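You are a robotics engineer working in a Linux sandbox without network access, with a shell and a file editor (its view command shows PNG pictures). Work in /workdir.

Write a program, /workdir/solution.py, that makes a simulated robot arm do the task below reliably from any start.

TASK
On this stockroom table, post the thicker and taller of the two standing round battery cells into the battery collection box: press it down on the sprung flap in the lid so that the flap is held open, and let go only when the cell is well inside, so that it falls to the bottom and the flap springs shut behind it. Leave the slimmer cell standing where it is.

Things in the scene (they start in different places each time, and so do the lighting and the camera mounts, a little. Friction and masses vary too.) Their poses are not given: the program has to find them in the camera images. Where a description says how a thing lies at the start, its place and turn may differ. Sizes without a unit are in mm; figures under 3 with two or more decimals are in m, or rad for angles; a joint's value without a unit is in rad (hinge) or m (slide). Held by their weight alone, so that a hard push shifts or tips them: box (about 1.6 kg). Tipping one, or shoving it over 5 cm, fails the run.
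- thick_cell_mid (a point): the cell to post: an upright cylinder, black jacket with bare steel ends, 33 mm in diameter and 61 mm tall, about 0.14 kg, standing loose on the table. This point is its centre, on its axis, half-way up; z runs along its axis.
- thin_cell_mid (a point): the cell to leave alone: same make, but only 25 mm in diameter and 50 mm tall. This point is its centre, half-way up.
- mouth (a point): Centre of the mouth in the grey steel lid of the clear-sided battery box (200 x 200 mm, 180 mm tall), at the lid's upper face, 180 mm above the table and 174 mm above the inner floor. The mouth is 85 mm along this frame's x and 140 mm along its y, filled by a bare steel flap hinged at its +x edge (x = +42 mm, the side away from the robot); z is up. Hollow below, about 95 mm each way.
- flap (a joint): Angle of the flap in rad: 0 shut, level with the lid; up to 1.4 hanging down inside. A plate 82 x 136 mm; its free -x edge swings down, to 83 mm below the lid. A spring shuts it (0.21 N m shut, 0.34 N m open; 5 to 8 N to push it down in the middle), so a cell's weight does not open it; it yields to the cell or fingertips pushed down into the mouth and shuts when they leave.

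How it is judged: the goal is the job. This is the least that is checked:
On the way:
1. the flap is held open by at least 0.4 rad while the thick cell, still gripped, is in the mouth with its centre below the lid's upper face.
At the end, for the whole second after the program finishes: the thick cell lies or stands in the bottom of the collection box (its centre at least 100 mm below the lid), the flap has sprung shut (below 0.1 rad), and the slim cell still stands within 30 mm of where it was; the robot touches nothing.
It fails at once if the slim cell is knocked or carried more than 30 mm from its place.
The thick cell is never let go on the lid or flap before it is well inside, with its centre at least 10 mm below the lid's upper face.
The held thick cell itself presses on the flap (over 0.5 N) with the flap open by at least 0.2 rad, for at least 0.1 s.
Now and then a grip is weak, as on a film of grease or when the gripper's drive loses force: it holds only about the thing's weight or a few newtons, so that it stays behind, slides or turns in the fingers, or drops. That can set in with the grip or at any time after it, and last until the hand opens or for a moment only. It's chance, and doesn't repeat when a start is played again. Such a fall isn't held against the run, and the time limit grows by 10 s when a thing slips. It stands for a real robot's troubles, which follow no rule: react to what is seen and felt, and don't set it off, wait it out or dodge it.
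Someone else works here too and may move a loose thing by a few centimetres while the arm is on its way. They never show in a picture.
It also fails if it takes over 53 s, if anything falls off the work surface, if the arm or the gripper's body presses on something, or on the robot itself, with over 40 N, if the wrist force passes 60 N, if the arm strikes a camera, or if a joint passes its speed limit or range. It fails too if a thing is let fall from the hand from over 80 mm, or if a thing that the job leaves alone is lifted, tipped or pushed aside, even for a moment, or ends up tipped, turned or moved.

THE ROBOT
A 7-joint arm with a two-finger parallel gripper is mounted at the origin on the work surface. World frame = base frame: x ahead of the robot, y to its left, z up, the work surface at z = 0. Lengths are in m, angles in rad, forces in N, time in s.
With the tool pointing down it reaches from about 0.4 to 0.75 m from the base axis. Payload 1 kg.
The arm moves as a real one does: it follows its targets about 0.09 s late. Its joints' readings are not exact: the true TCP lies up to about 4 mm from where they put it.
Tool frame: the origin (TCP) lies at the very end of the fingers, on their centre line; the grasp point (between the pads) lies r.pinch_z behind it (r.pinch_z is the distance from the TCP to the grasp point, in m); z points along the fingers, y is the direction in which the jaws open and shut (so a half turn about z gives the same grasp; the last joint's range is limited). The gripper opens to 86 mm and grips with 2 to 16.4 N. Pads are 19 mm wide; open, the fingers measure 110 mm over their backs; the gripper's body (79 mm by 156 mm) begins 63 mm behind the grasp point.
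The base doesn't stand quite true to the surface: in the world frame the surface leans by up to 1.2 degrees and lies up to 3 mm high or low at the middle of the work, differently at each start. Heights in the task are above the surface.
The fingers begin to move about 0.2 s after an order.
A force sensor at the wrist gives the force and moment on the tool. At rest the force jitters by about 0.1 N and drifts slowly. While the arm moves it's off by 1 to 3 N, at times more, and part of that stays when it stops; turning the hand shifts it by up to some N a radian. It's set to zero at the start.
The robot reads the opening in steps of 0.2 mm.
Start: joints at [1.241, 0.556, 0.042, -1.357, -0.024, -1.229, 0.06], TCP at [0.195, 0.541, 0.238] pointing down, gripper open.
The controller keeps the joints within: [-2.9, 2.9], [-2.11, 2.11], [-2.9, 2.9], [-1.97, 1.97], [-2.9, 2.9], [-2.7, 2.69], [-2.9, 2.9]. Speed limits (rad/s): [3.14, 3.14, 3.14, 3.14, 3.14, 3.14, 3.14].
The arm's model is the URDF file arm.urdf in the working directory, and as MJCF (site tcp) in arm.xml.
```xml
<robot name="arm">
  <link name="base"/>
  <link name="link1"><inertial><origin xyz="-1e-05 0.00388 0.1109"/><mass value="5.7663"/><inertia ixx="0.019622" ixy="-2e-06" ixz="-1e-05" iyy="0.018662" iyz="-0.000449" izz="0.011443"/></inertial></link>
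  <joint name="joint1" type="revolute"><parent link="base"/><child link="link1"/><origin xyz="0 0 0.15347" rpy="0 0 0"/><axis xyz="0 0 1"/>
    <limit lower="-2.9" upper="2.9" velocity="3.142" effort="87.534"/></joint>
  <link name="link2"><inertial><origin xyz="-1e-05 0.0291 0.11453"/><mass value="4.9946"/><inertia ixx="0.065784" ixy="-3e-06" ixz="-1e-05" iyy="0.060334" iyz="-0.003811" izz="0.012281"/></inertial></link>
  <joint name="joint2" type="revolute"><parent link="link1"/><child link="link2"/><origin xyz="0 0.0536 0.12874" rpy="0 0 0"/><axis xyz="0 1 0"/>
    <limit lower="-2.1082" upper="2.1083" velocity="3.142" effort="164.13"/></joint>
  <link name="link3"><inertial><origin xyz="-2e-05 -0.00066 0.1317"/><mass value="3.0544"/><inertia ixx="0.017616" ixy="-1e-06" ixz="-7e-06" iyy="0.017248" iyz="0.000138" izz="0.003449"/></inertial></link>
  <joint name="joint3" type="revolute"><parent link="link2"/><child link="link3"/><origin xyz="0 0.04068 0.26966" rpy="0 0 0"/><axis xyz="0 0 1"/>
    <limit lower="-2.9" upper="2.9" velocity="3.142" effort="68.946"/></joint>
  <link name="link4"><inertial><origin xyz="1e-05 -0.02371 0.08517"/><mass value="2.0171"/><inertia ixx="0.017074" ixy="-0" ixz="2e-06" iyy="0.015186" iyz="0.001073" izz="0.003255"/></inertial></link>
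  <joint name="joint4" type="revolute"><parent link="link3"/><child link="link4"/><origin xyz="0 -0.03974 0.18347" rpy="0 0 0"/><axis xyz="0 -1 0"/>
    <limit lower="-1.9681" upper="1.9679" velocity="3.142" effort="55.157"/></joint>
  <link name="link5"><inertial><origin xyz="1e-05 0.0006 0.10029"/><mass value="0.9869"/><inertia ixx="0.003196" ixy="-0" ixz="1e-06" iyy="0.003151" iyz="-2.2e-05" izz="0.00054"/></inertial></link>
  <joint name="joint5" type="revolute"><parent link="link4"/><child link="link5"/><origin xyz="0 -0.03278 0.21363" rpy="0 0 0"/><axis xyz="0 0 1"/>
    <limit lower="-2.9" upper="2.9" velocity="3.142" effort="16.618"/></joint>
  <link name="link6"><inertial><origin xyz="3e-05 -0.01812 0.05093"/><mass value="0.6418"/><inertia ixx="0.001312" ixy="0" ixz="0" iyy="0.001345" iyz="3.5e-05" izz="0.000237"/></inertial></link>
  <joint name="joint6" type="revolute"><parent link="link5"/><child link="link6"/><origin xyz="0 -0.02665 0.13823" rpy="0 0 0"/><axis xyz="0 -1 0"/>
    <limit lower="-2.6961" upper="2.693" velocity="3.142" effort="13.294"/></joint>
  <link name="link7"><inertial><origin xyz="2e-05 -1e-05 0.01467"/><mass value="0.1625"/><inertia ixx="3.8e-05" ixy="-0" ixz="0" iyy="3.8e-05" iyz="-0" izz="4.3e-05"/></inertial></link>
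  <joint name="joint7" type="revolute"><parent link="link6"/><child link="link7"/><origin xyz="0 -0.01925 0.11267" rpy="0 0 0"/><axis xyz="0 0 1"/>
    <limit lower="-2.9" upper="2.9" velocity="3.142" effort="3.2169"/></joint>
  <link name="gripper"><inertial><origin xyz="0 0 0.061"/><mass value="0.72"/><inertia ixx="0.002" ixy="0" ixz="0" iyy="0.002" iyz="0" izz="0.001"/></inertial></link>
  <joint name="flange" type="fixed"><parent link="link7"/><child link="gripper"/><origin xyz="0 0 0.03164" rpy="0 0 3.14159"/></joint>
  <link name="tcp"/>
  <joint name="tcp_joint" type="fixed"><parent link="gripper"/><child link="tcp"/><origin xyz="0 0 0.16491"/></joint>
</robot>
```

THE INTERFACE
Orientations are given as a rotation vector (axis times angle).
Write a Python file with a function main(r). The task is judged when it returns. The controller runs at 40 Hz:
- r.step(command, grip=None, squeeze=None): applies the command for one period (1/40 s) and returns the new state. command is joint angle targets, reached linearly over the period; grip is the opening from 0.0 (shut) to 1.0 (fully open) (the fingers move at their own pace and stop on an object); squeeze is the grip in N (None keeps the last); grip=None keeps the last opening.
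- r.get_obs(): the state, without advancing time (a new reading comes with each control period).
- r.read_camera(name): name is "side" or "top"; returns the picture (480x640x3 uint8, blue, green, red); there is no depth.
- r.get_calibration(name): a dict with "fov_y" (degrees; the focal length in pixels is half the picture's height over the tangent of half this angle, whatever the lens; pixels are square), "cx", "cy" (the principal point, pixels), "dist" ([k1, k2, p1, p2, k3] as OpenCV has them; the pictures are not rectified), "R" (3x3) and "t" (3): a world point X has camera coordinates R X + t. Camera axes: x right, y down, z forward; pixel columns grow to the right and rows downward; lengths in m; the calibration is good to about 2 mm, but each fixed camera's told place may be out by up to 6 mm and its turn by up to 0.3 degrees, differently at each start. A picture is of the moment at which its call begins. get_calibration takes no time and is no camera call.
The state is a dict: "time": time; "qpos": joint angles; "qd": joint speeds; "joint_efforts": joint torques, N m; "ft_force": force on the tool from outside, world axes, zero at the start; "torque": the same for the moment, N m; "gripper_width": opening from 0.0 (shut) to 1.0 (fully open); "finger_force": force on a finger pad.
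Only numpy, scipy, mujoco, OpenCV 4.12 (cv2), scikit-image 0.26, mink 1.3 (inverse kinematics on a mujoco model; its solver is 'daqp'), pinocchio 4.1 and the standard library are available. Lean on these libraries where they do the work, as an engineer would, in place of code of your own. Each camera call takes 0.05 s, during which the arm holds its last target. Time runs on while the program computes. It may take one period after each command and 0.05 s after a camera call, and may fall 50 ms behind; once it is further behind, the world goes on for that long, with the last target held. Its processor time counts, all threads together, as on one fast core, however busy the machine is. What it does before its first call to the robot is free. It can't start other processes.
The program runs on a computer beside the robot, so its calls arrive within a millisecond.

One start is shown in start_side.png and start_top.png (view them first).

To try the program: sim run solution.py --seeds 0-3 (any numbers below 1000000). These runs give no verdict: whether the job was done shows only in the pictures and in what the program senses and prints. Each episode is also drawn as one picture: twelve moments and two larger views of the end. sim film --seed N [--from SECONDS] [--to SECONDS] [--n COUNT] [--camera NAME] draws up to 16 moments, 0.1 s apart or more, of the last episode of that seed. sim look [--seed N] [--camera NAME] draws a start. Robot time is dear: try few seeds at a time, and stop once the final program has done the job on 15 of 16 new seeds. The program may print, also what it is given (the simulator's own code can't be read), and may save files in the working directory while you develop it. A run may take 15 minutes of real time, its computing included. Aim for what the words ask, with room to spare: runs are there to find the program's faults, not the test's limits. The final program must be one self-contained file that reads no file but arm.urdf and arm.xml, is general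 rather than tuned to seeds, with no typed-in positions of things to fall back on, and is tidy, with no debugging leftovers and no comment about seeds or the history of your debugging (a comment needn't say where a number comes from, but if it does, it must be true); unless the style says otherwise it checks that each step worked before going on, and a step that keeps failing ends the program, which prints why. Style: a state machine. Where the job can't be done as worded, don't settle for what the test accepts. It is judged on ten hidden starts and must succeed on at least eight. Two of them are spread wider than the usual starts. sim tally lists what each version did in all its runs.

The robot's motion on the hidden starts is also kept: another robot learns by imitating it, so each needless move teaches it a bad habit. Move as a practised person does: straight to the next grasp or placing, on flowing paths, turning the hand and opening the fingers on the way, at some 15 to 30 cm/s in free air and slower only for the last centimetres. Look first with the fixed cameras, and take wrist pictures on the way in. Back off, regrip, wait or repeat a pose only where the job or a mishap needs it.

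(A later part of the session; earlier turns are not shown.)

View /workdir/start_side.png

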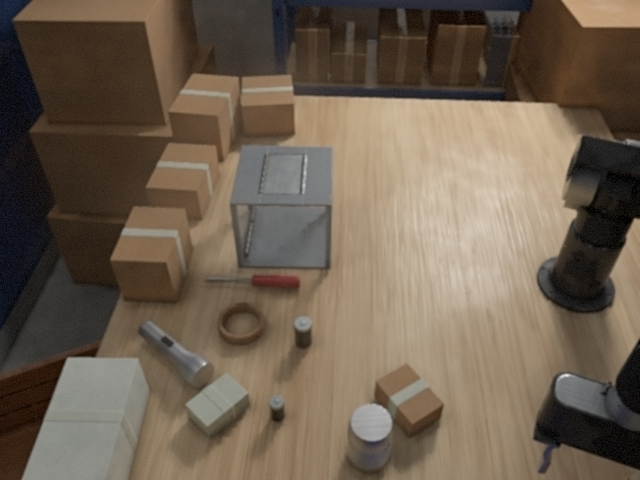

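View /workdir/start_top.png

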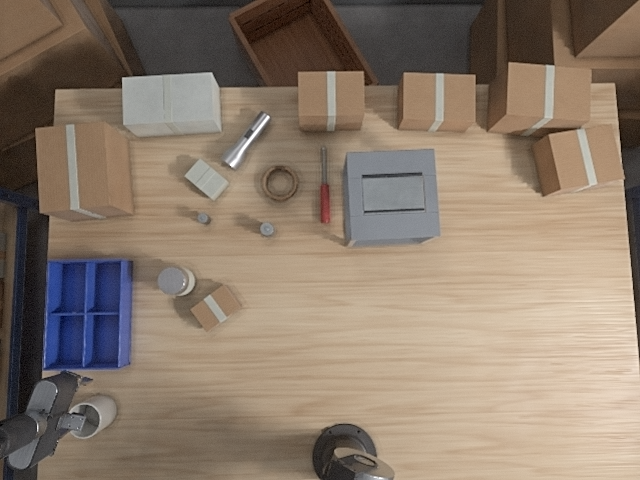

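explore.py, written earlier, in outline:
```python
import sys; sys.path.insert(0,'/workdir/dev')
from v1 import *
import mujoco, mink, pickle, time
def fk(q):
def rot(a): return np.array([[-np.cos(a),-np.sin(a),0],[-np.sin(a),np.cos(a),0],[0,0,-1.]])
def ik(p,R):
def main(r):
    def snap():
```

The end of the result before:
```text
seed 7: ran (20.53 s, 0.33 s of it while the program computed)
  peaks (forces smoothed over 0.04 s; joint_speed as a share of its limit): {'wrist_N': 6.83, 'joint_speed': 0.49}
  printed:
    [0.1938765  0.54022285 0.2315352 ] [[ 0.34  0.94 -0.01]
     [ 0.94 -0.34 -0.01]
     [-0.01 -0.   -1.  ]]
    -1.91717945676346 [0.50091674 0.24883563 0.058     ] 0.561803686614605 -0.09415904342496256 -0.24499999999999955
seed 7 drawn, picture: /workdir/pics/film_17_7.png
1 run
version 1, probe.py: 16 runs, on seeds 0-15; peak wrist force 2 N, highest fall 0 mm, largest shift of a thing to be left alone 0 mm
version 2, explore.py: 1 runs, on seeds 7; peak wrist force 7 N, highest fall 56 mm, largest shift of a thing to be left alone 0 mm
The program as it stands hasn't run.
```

View /workdir/pics/film_17_7.png

```bash
cd /workdir; python3 -c "import matplotlib" ; cat > dev/an.py <<'E'
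import sys; sys.path.insert(0,'/workdir'); sys.path.insert(0,'/workdir/dev')
from explore import *
cal,log,pics=pickle.load(open('data/ex.pkl','rb'))
np.set_printoptions(precision=2,suppress=True,linewidth=200)
for k,(pp,q,p,o) in enumerate(log):
    if k%5==0: print(f"{o['time']:.2f}",(pp*1000).round(0),((p-pp)*1000).round(1),o['ft_force'],o['torque'],f"{o['gripper_width']*86:.1f} {o['finger_force']:.1f}")
for n in('side','top'):
    cam=Cam(cal[n]); T=[]
    for nn,im,o in pics[2:]:
        if nn!=n: continue
        p,R=fk(o['qpos']); u=cam.proj(p); c=cam.proj(p+[0,0,.02])
        w=cv2.warpAffine(im,np.array([[3,0,240-3*c[0]],[0,3,240-3*c[1]]]),(480,480),flags=cv2.INTER_CUBIC)
        cv2.circle(w,tuple(int(v) for v in 240+3*(u-c)),2,(0,255,0),-1); T.append(w)
    cv2.imwrite(f'pics/ex_{n}.png',np.vstack([np.hstack(T[4*i:4*i+4]) for i in range(3)]))
E
python3 dev/an.py
```

View /workdir/pics/ex_side.png

View /workdir/pics/ex_top.png

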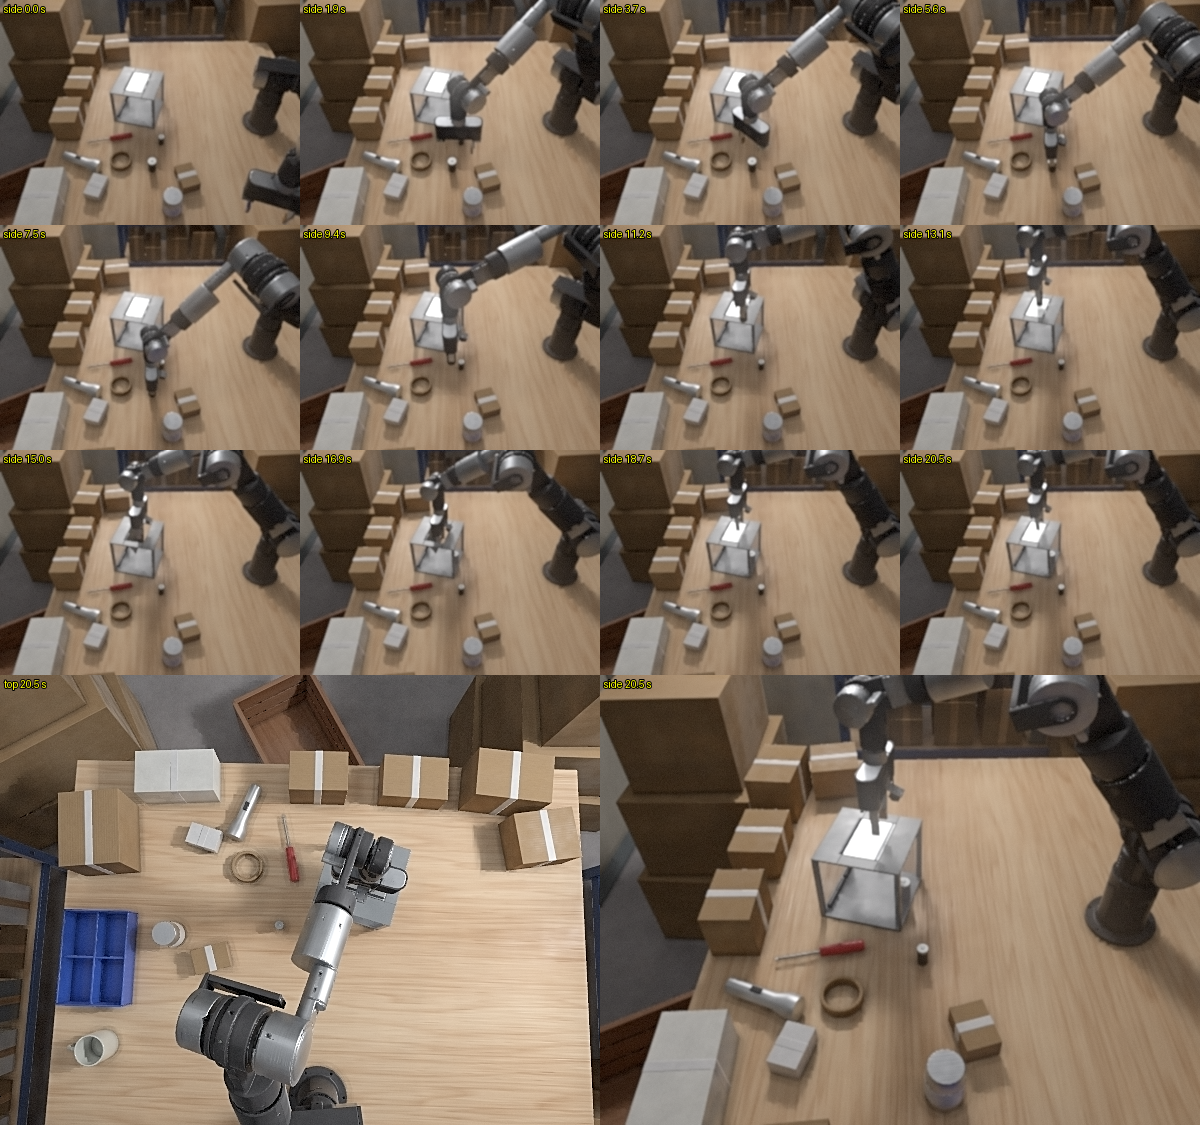

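```text
0.30 [194. 540. 232.] [0.3 0.7 1. ] [0.19 0.12 1.13] [ 0.02 -0.02 -0.01] 86.0 0.0
0.42 [195. 539. 231.] [-1.3  3.7 -1.2] [-0.01 -0.09  0.39] [ 0.  0. -0.] 86.0 0.0
0.55 [200. 534. 230.] [-5.8  6.  -2.4] [-0.01  0.29  0.51] [ 0.03 -0.    0.  ] 86.0 0.0
0.68 [212. 523. 226.] [-11.1  10.    0. ] [-1.04  0.96  0.29] [0.04 0.04 0.01] 86.0 0.0
0.80 [230. 506. 221.] [-14.4  13.8   2.9] [-0.53  0.36 -0.13] [0.03 0.01 0.  ] 86.0 0.0
0.93 [255. 483. 213.] [-19.2  18.3   4.4] [-0.48  0.37  0.82] [ 0.04  0.03 -0.  ] 86.0 0.0
1.05 [285. 454. 204.] [-22.3  21.8   5.8] [ 0.03 -0.09  0.78] [0.02 0.01 0.  ] 86.0 0.0
1.18 [319. 422. 194.] [-24.5  24.2   6.8] [-0.21  0.4   0.67] [0.02 0.02 0.  ] 86.0 0.0
1.30 [355. 388. 184.] [-25.1  25.    7.5] [-0.35  0.25  0.19] [0.03 0.01 0.  ] 86.0 0.0
1.43 [390. 354. 173.] [-23.5  24.9  11.6] [ 0.5  -0.58  0.22] [ 0.   -0.01 -0.01] 86.0 0.0
1.55 [423. 323. 163.] [-21.   21.8  11.2] [ 0.01 -0.91  1.32] [-0.01  0.01 -0.  ] 86.0 0.0
1.68 [451. 296. 155.] [-19.2  14.1   8.5] [-1.5  -1.67  0.82] [-0.06  0.01 -0.  ] 86.0 0.0
1.80 [473. 275. 148.] [-15.7   9.7   6.5] [ 0.14 -1.28  1.45] [ 0.   -0.01  0.  ] 86.0 0.0
1.93 [488. 261. 144.] [-11.    4.9   5. ] [ 0.44  0.6  -0.33] [-0.01 -0.02  0.  ] 86.0 0.0
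2.05 [497. 252. 141.] [-6.6  0.6  3.5] [0.62 0.13 0.57] [-0.01 -0.01  0.  ] 86.0 0.0
2.17 [501. 249. 140.] [-2.5 -0.9  1.9] [-0.05  0.36  0.3 ] [ 0.   -0.01 -0.  ] 86.0 0.0
2.30 [501. 249. 140.] [-0.9 -0.4  0.7] [-0.26  0.62  0.5 ] [ 0.01  0.   -0.  ] 86.0 0.0
2.42 [501. 249. 140.] [-0.6  0.4  0.4] [-0.39  0.74  0.66] [0.02 0.01 0.01] 86.0 0.0
2.55 [501. 249. 140.] [-0.5  0.5  0.2] [-0.38  0.67  0.78] [ 0.02  0.01 -0.  ] 86.0 0.0
2.77 [501. 249. 140.] [-0.1  0.   0. ] [-0.33  0.68  0.7 ] [0.02 0.01 0.  ] 86.0 0.0
2.90 [501. 249. 140.] [ 0.8  0.6 -0.1] [-0.44  0.62  0.26] [ 0.02 -0.01  0.01] 86.0 0.0
3.02 [501. 249. 140.] [ 1.5  0.3 -0.2] [-0.19  0.04  0.53] [0.01 0.   0.01] 86.0 0.0
3.15 [501. 249. 140.] [ 1.5  0.2 -0.4] [ 0.65 -0.38  0.56] [ 0.   -0.01  0.01] 86.0 0.0
3.27 [501. 249. 140.] [ 1.3  0.6 -0.7] [ 0.6  -0.96  0.53] [-0.01 -0.01 -0.01] 86.0 0.0
3.40 [501. 249. 140.] [ 1.1  0.8 -1. ] [-0.08 -0.65  1.08] [-0.02 -0.01 -0.01] 86.0 0.0
3.52 [501. 249. 140.] [ 1.   0.8 -1. ] [ 0.32 -0.42  0.86] [-0.01 -0.01 -0.  ] 86.0 0.0
3.65 [501. 249. 140.] [ 0.9 -0.2 -0.5] [ 0.32 -0.56  0.71] [-0.02 -0.01  0.  ] 86.0 0.0
3.77 [501. 249. 140.] [ 0.4 -0.1 -0.4] [ 0.25 -0.64  0.44] [-0.02 -0.02 -0.  ] 86.0 0.0
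4.00 [501. 249. 140.] [ 0.   0.1 -0.2] [ 0.5  -0.61  0.53] [-0.01 -0.02 -0.  ] 86.0 0.0
4.12 [501. 249. 140.] [0.4 0.1 0.6] [-0.1  -1.6   0.62] [-0.02 -0.02 -0.  ] 86.0 0.0
4.25 [501. 249. 140.] [0.2 0.2 0.5] [ 0.38 -1.26  0.1 ] [-0.03 -0.01  0.01] 86.0 0.0
4.38 [501. 249. 140.] [0.1 0.5 0.4] [ 0.66 -1.31  0.78] [-0.04 -0.02 -0.01] 86.0 0.0
4.50 [501. 249. 140.] [-0.1  0.9  0.1] [-0.28 -1.46  0.22] [-0.04 -0.01 -0.02] 86.0 0.0
4.62 [501. 249. 140.] [-0.2  1.1 -0.2] [-0.5  -1.65  0.66] [-0.05 -0.   -0.02] 86.0 0.0
4.75 [501. 249. 140.] [-0.2  1.  -0.1] [-0.14 -1.74  0.63] [-0.04 -0.01 -0.01] 86.0 0.0
4.88 [501. 249. 140.] [0.  0.4 0.1] [-0.24 -1.88  0.72] [-0.06 -0.01 -0.02] 86.0 0.0
5.10 [501. 249. 140.] [0.  0.3 0.2] [-0.23 -1.66  0.78] [-0.05 -0.01 -0.02] 86.0 0.0
5.22 [501. 249. 132.] [0.1 0.4 7.9] [-0.69 -2.01  1.47] [-0.07  0.04 -0.02] 86.0 0.0
5.35 [501. 249. 110.] [ 4.2  1.7 19.2] [ 0.46 -2.34  1.25] [-0.03 -0.04 -0.01] 78.6 0.0
5.47 [501. 249.  93.] [ 2.  -0.1 12.7] [ 0.06 -1.54  0.1 ] [-0.05 -0.01 -0.01] 69.6 0.0
5.60 [501. 249.  90.] [0.2 0.1 1.1] [-0.17 -1.71 -0.79] [-0.05  0.   -0.02] 68.9 0.0
5.72 [501. 249.  90.] [1.4 0.3 0.9] [-0.07 -1.74  1.23] [-0.05 -0.02 -0.02] 68.9 0.0
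5.85 [501. 249.  90.] [ 0.3 -0.1 -0.2] [-0.5  -1.94  0.74] [-0.05  0.02 -0.02] 68.9 0.0
6.08 [501. 249.  89.] [ 0.1 -0.3  0.6] [-0.13 -1.87  0.63] [-0.05 -0.   -0.02] 68.9 0.0
6.20 [501. 249.  80.] [0.8 0.4 8. ] [-0.31 -1.64  1.24] [-0.06  0.02 -0.01] 68.9 0.0
6.33 [501. 249.  65.] [ 1.3  0.7 12.9] [-0.13 -1.92  1.31] [-0.04 -0.   -0.01] 68.9 0.0
6.45 [501. 249.  50.] [-0.2  0.2 10.1] [ 0.08 -1.49  0.65] [-0.05 -0.01 -0.01] 68.9 0.0
6.58 [501. 249.  41.] [-0.8 -0.3  3.9] [-0.19 -1.92  0.23] [-0.04 -0.   -0.02] 68.9 0.0
6.70 [501. 249.  40.] [-0.5 -0.4 -0.4] [-0.24 -1.89  0.38] [-0.05 -0.01 -0.01] 68.9 0.0
6.83 [501. 249.  40.] [ 0.3 -0.  -0.1] [-0.04 -1.78  0.83] [-0.04 -0.02 -0.01] 68.9 0.0
6.95 [501. 249.  40.] [ 0.1 -0.1 -0.2] [-0.3  -1.82  0.7 ] [-0.05 -0.01 -0.02] 68.9 0.0
7.17 [501. 249.  40.] [ 0.2 -0.1 -0.2] [-0.03 -1.75  0.91] [-0.04 -0.01 -0.01] 68.9 0.0
7.30 [501. 249.  40.] [ 0.1 -0.1 -0.3] [-0.09 -1.79  0.83] [-0.05 -0.   -0.02] 67.5 0.0
7.42 [501. 249.  40.] [-0.  -0.2 -0.3] [-0.24 -1.88  0.66] [-0.05  0.   -0.02] 49.0 0.0
7.55 [501. 249.  40.] [ 0.2  0.1 -0.2] [-0.21 -1.95  1.47] [ 0.02 -0.05 -0.01] 32.8 16.4
7.67 [501. 249.  40.] [ 0.1  0.1 -0.2] [ 0.16 -1.74  0.96] [-0.02 -0.03 -0.02] 32.8 16.4
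7.80 [501. 249.  40.] [ 0.1  0.1 -0.2] [ 0.02 -1.67  1.2 ] [ 0.01 -0.02 -0.02] 32.8 16.4
7.92 [501. 249.  40.] [ 0.2  0.  -0.2] [-0.18 -1.66  1.03] [ 0.01 -0.02 -0.01] 32.8 16.4
8.05 [501. 249.  40.] [ 0.1  0.1 -0.2] [-0.14 -1.6   1.13] [ 0.01 -0.01 -0.02] 32.8 16.4
8.18 [501. 249.  40.] [ 0.1  0.1 -0.2] [-0.06 -1.62  0.94] [ 0.01 -0.02 -0.01] 32.8 16.4
8.40 [501. 249.  42.] [ 0.1  0.1 -2.2] [-0.06 -1.76  0.97] [-0.   -0.02 -0.02] 32.8 16.4
8.53 [501. 249.  54.] [ -2.9  -0.5 -13.1] [-0.3  -1.49 -1.78] [-0.04 -0.01 -0.02] 32.8 16.4
8.65 [501. 249.  78.] [ -5.6  -0.7 -23.2] [ 0.11 -1.6  -1.58] [-0.07  0.01 -0.02] 32.8 16.3
8.78 [501. 249. 113.] [ -4.   -0.7 -28.7] [-0.09 -2.43 -0.67] [-0.05 -0.03 -0.02] 32.8 16.3
8.90 [501. 249. 153.] [ -3.9  -0.4 -31.7] [-0.11 -1.95 -0.88] [-0.05 -0.01 -0.02] 32.8 16.3
9.03 [501. 249. 192.] [ -3.1  -0.2 -29.4] [ 0.16 -1.57 -0.89] [-0.05 -0.01 -0.02] 32.8 16.3
9.15 [501. 249. 223.] [ -2.6  -0.1 -22.9] [ 1.11 -2.   -0.5 ] [-0.05 -0.01 -0.01] 32.8 16.3
9.28 [501. 249. 243.] [ -2.2  -0.2 -14. ] [-0.04 -2.02 -0.85] [-0.06 -0.01 -0.02] 32.8 16.3
9.40 [501. 249. 250.] [-2.3  0.3 -5.7] [-0.49 -1.63 -0.08] [-0.04  0.   -0.02] 32.8 16.3
9.53 [501. 249. 250.] [-1.2 -0.5 -1.7] [-0.27 -1.92 -0.36] [-0.06 -0.01 -0.01] 32.8 16.3
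9.65 [501. 249. 250.] [-1.1 -0.6 -1.2] [-0.36 -1.81 -0.62] [-0.04  0.   -0.02] 32.8 16.3
9.78 [501. 249. 250.] [-0.5 -0.2 -0.6] [-0.26 -1.81 -0.74] [-0.05 -0.   -0.01] 32.8 16.3
10.00 [501. 248. 250.] [-0.3  0.6 -0.1] [-0.26 -1.72 -0.7 ] [-0.05 -0.   -0.02] 32.8 16.3
10.12 [502. 245. 250.] [-0.7  3.9 -0. ] [-0.18 -1.54 -0.62] [-0.04 -0.   -0.02] 32.8 16.3
10.25 [503. 236. 250.] [-1.2 10.6  0.9] [-0.42 -0.67 -0.84] [ 0.03  0.03 -0.01] 32.8 16.3
10.38 [505. 221. 250.] [-1.1 12.8  1.4] [-0.97 -1.73 -0.5 ] [-0.02  0.01 -0.01] 32.8 16.3
10.50 [508. 200. 250.] [-1.7 15.   0.8] [-0.08 -2.   -0.35] [-0.02 -0.   -0.02] 32.8 16.3
10.62 [512. 173. 250.] [-2.5 18.3  0.5] [-0.94 -1.71  0.32] [-0.01  0.   -0.02] 32.8 16.3
10.75 [517. 142. 250.] [-2.9 20.8  0.6] [-0.84 -1.56 -0.76] [-0.03  0.   -0.02] 32.8 16.3
10.88 [522. 107. 250.] [-3.2 22.7  0.8] [-0.63 -1.56 -0.83] [-0.04 -0.   -0.02] 32.8 16.3
11.00 [528.  71. 250.] [-3.4 23.3  0.9] [ 0.76 -1.04 -0.88] [-0.05  0.   -0.02] 32.8 16.3
11.12 [533.  36. 250.] [-3.9 22.5  1.5] [-0.82 -1.29 -1.65] [-0.04 -0.02 -0.02] 32.8 16.3
11.25 [538.   2. 250.] [-5.8 19.9  2.4] [-1.94 -2.33  0.04] [-0.08  0.05 -0.02] 32.8 16.3
11.38 [542. -28. 250.] [-5.3 17.1  3. ] [-0.9  -1.68 -1.22] [-0.08  0.01 -0.02] 32.8 16.3
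11.50 [546. -52. 250.] [-5.  13.3  2.8] [-0.4  -2.1  -0.75] [-0.08 -0.01 -0.03] 32.8 16.3
11.62 [549. -71. 250.] [-4.7  8.4  2.9] [-0.68 -2.29  0.  ] [-0.09  0.   -0.02] 32.8 16.3
11.75 [551. -83. 250.] [-3.9  3.6  3. ] [-0.8  -3.13 -0.39] [-0.1   0.01 -0.02] 32.8 16.3
11.88 [552. -90. 250.] [-2.5  0.4  1.9] [-0.8  -2.03 -0.89] [-0.08  0.   -0.02] 32.8 16.3
12.00 [552. -92. 250.] [-1.3 -1.1  0.9] [-0.44 -2.25 -0.77] [-0.09  0.   -0.02] 32.8 16.3
12.12 [552. -92. 250.] [-0.4 -0.1  0.3] [-0.36 -2.12 -0.5 ] [-0.05 -0.01 -0.02] 32.8 16.3
12.25 [552. -92. 250.] [-0.1  0.2  0.2] [-0.41 -2.14 -0.51] [-0.06  0.   -0.02] 32.8 16.3
12.38 [552. -92. 250.] [-0.   0.4  0.1] [-0.47 -1.99 -0.57] [-0.06  0.01 -0.03] 32.8 16.3
12.60 [552. -92. 250.] [-0.   0.1  0.3] [-0.33 -2.11 -0.82] [-0.06  0.   -0.02] 32.8 16.3
12.72 [552. -92. 248.] [-0.  -0.1  2.1] [-0.43 -1.95 -0.36] [-0.06  0.01 -0.02] 32.8 16.3
12.85 [552. -92. 243.] [ 2.2 -0.3  5.4] [-0.35 -1.83 -0.45] [-0.06 -0.03 -0.03] 32.8 16.3
12.97 [552. -92. 236.] [ 1.5 -0.6  6.8] [-0.69 -1.76 -0.23] [-0.06  0.02 -0.02] 32.8 16.3
13.10 [552. -92. 226.] [ 0.8 -0.2  7.1] [-0.45 -2.03 -0.25] [-0.04  0.01 -0.02] 32.8 16.3
13.22 [552. -92. 215.] [ 0.3 -0.9  7.7] [-0.86 -2.26 -0.72] [-0.07  0.01 -0.02] 32.8 16.3
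13.35 [552. -92. 203.] [ 0.3 -0.8  9. ] [-1.27 -1.66  5.91] [ 0.09  0.19 -0.02] 32.8 16.4
13.47 [552. -92. 192.] [ 1.4 -1.4  9.9] [-1.   -1.91  6.39] [ 0.01  0.14 -0.02] 32.8 16.4
13.60 [552. -92. 183.] [-1.2 -1.   7.4] [-2.89 -1.81  4.56] [ 0.03  0.52 -0.03] 32.8 16.3
13.72 [552. -92. 176.] [-1.6  0.   4.6] [-3.75 -1.7   3.45] [ 0.07  0.63 -0.02] 32.8 16.3
13.85 [552. -92. 172.] [-1.4  0.5  2.1] [-3.74 -1.35  3.12] [ 0.09  0.69 -0.02] 32.8 16.3
13.97 [552. -92. 170.] [-0.9  0.7  0.5] [-3.79 -1.26  2.89] [ 0.09  0.71 -0.03] 32.8 16.3
14.10 [552. -92. 170.] [-0.5  0.7 -0.1] [-3.8  -1.4   2.94] [ 0.1   0.74 -0.02] 32.8 16.3
14.22 [552. -92. 170.] [-0.4  0.7 -0.2] [-4.21 -1.34  2.87] [ 0.1   0.77 -0.02] 32.8 16.3
14.35 [552. -92. 170.] [-0.3  0.6 -0.2] [-3.99 -1.39  2.81] [ 0.12  0.78 -0.02] 32.8 16.3
14.57 [552. -92. 170.] [-0.2  0.5 -0.1] [-4.17 -0.84  2.77] [ 0.22  0.76 -0.01] 32.8 16.4
14.70 [552. -92. 169.] [-0.1  0.5  0.8] [-4.25 -0.7   2.58] [ 0.26  0.8  -0.01] 32.8 16.4
14.82 [552. -92. 166.] [0.6 0.1 2.3] [-3.82 -0.96  3.35] [ 0.18  0.74 -0.02] 32.8 16.4
14.95 [552. -92. 162.] [ 0.2 -0.4  3.2] [-3.95 -1.36  3.22] [ 0.13  0.75 -0.02] 32.8 16.4
15.07 [552. -92. 156.] [ 0.1 -0.2  3.9] [-3.72 -1.32  2.76] [ 0.12  0.74 -0.02] 32.8 16.4
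15.20 [552. -92. 149.] [-0.  -0.   4.3] [-3.45 -1.31  2.29] [ 0.12  0.72 -0.02] 32.8 16.4
15.32 [552. -92. 142.] [-0.   0.1  4.4] [-3.26 -1.58  2.01] [ 0.12  0.72 -0.02] 32.8 16.4
15.45 [552. -92. 135.] [-0.   0.1  4.2] [-3.54 -0.78  1.23] [ 0.11  0.68 -0.02] 32.8 16.4
15.57 [552. -92. 129.] [-1.2  0.6  2.7] [-4.8  -1.31  0.08] [ 0.15  0.8  -0.02] 32.8 16.4
15.70 [552. -92. 124.] [-0.3  0.2  2.4] [-3.69 -1.36  0.11] [ 0.14  0.75 -0.02] 32.8 16.4
15.82 [552. -92. 121.] [-0.2  0.1  1.4] [-4.1  -1.36  0.14] [ 0.14  0.75 -0.02] 32.8 16.4
15.95 [552. -92. 120.] [-0.1  0.1  0.6] [-4.23 -1.17  0.44] [ 0.13  0.75 -0.02] 32.8 16.4
16.07 [552. -92. 120.] [0.  0.  0.1] [-4.1  -1.19  0.5 ] [ 0.13  0.74 -0.02] 32.8 16.4
16.20 [552. -92. 120.] [0.1 0.  0.1] [-4.07 -1.26  0.41] [ 0.14  0.74 -0.02] 32.8 16.4
16.32 [552. -92. 120.] [0.  0.  0.1] [-4.07 -1.27  0.36] [ 0.14  0.74 -0.02] 32.8 16.4
16.55 [552. -92. 120.] [0.  0.  0.1] [-4.08 -1.07  0.26] [ 0.13  0.75 -0.02] 32.8 16.4
16.68 [552. -92. 120.] [0.1 0.  0.1] [-4.01 -1.15  0.42] [ 0.13  0.73 -0.02] 32.8 16.4
16.80 [552. -92. 120.] [ 0.7 -1.7  1.2] [-4.86 -2.76  3.31] [-0.17  0.84  0.01] 47.2 2.1
16.93 [552. -92. 120.] [ 0.6 -2.5  1.1] [-4.97 -3.36  3.03] [-0.29  0.77  0.02] 51.3 2.0
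17.05 [552. -92. 120.] [ 0.7 -2.4  0.9] [-3.95 -3.29  3.13] [-0.27  0.65  0.01] 51.5 2.0
17.18 [552. -92. 120.] [ 0.7 -2.5  0.9] [-3.75 -3.53  3.57] [-0.29  0.6   0.01] 51.5 2.0
17.30 [552. -92. 120.] [ 0.6 -2.4  1. ] [-3.46 -3.51  3.78] [-0.3   0.58  0.01] 51.5 2.0
17.43 [552. -92. 120.] [ 0.5 -2.4  1.1] [-3.62 -3.64  3.77] [-0.31  0.59  0.01] 51.5 2.0
17.55 [552. -92. 120.] [ 0.4 -2.4  1.1] [-3.56 -3.52  3.83] [-0.32  0.59  0.01] 51.5 2.0
17.77 [552. -92. 121.] [ 0.4 -2.4  0.2] [-3.56 -3.54  3.82] [-0.32  0.57  0.01] 51.5 2.0
17.90 [552. -92. 128.] [-0.4 -2.1 -6.4] [-2.34 -3.84  4.89] [-0.36  0.38 -0.  ] 51.5 2.0
18.02 [552. -92. 144.] [ -5.8   0.1 -17.8] [-4.84 -4.24  1.36] [-0.37  0.93  0.04] 51.5 1.9
18.15 [552. -92. 165.] [ -4.9   3.3 -21.3] [-5.49 -0.73  1.43] [ 0.07  0.91 -0.01] 51.7 1.9
18.27 [552. -92. 188.] [ -2.4   3.2 -19.7] [-4.5  -1.98  3.34] [0.16 0.67 0.05] 51.7 1.7
18.40 [552. -92. 207.] [  2.2   2.3 -14.9] [ 0.5  -1.86  1.53] [-0.07 -0.06 -0.03] 51.7 0.0
18.52 [552. -92. 217.] [ 1.7  2.3 -9. ] [-0.09 -1.66  1.34] [-0.07 -0.01 -0.03] 51.7 0.0
18.65 [552. -92. 220.] [ 0.9  0.7 -2.6] [ 0.01 -1.88  0.92] [-0.08  0.01 -0.02] 51.7 0.0
18.77 [552. -92. 220.] [ 0.2  0.7 -1.3] [-0.35 -2.06  0.49] [-0.07  0.   -0.02] 51.7 0.0
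18.90 [552. -92. 220.] [-0.1  0.5 -1.1] [-0.48 -2.07  0.6 ] [-0.06  0.   -0.03] 51.7 0.0
Traceback (most recent call last):
  File "<string>", line 1, in <module>
    import matplotlib
ModuleNotFoundError: No module named 'matplotlib'
```

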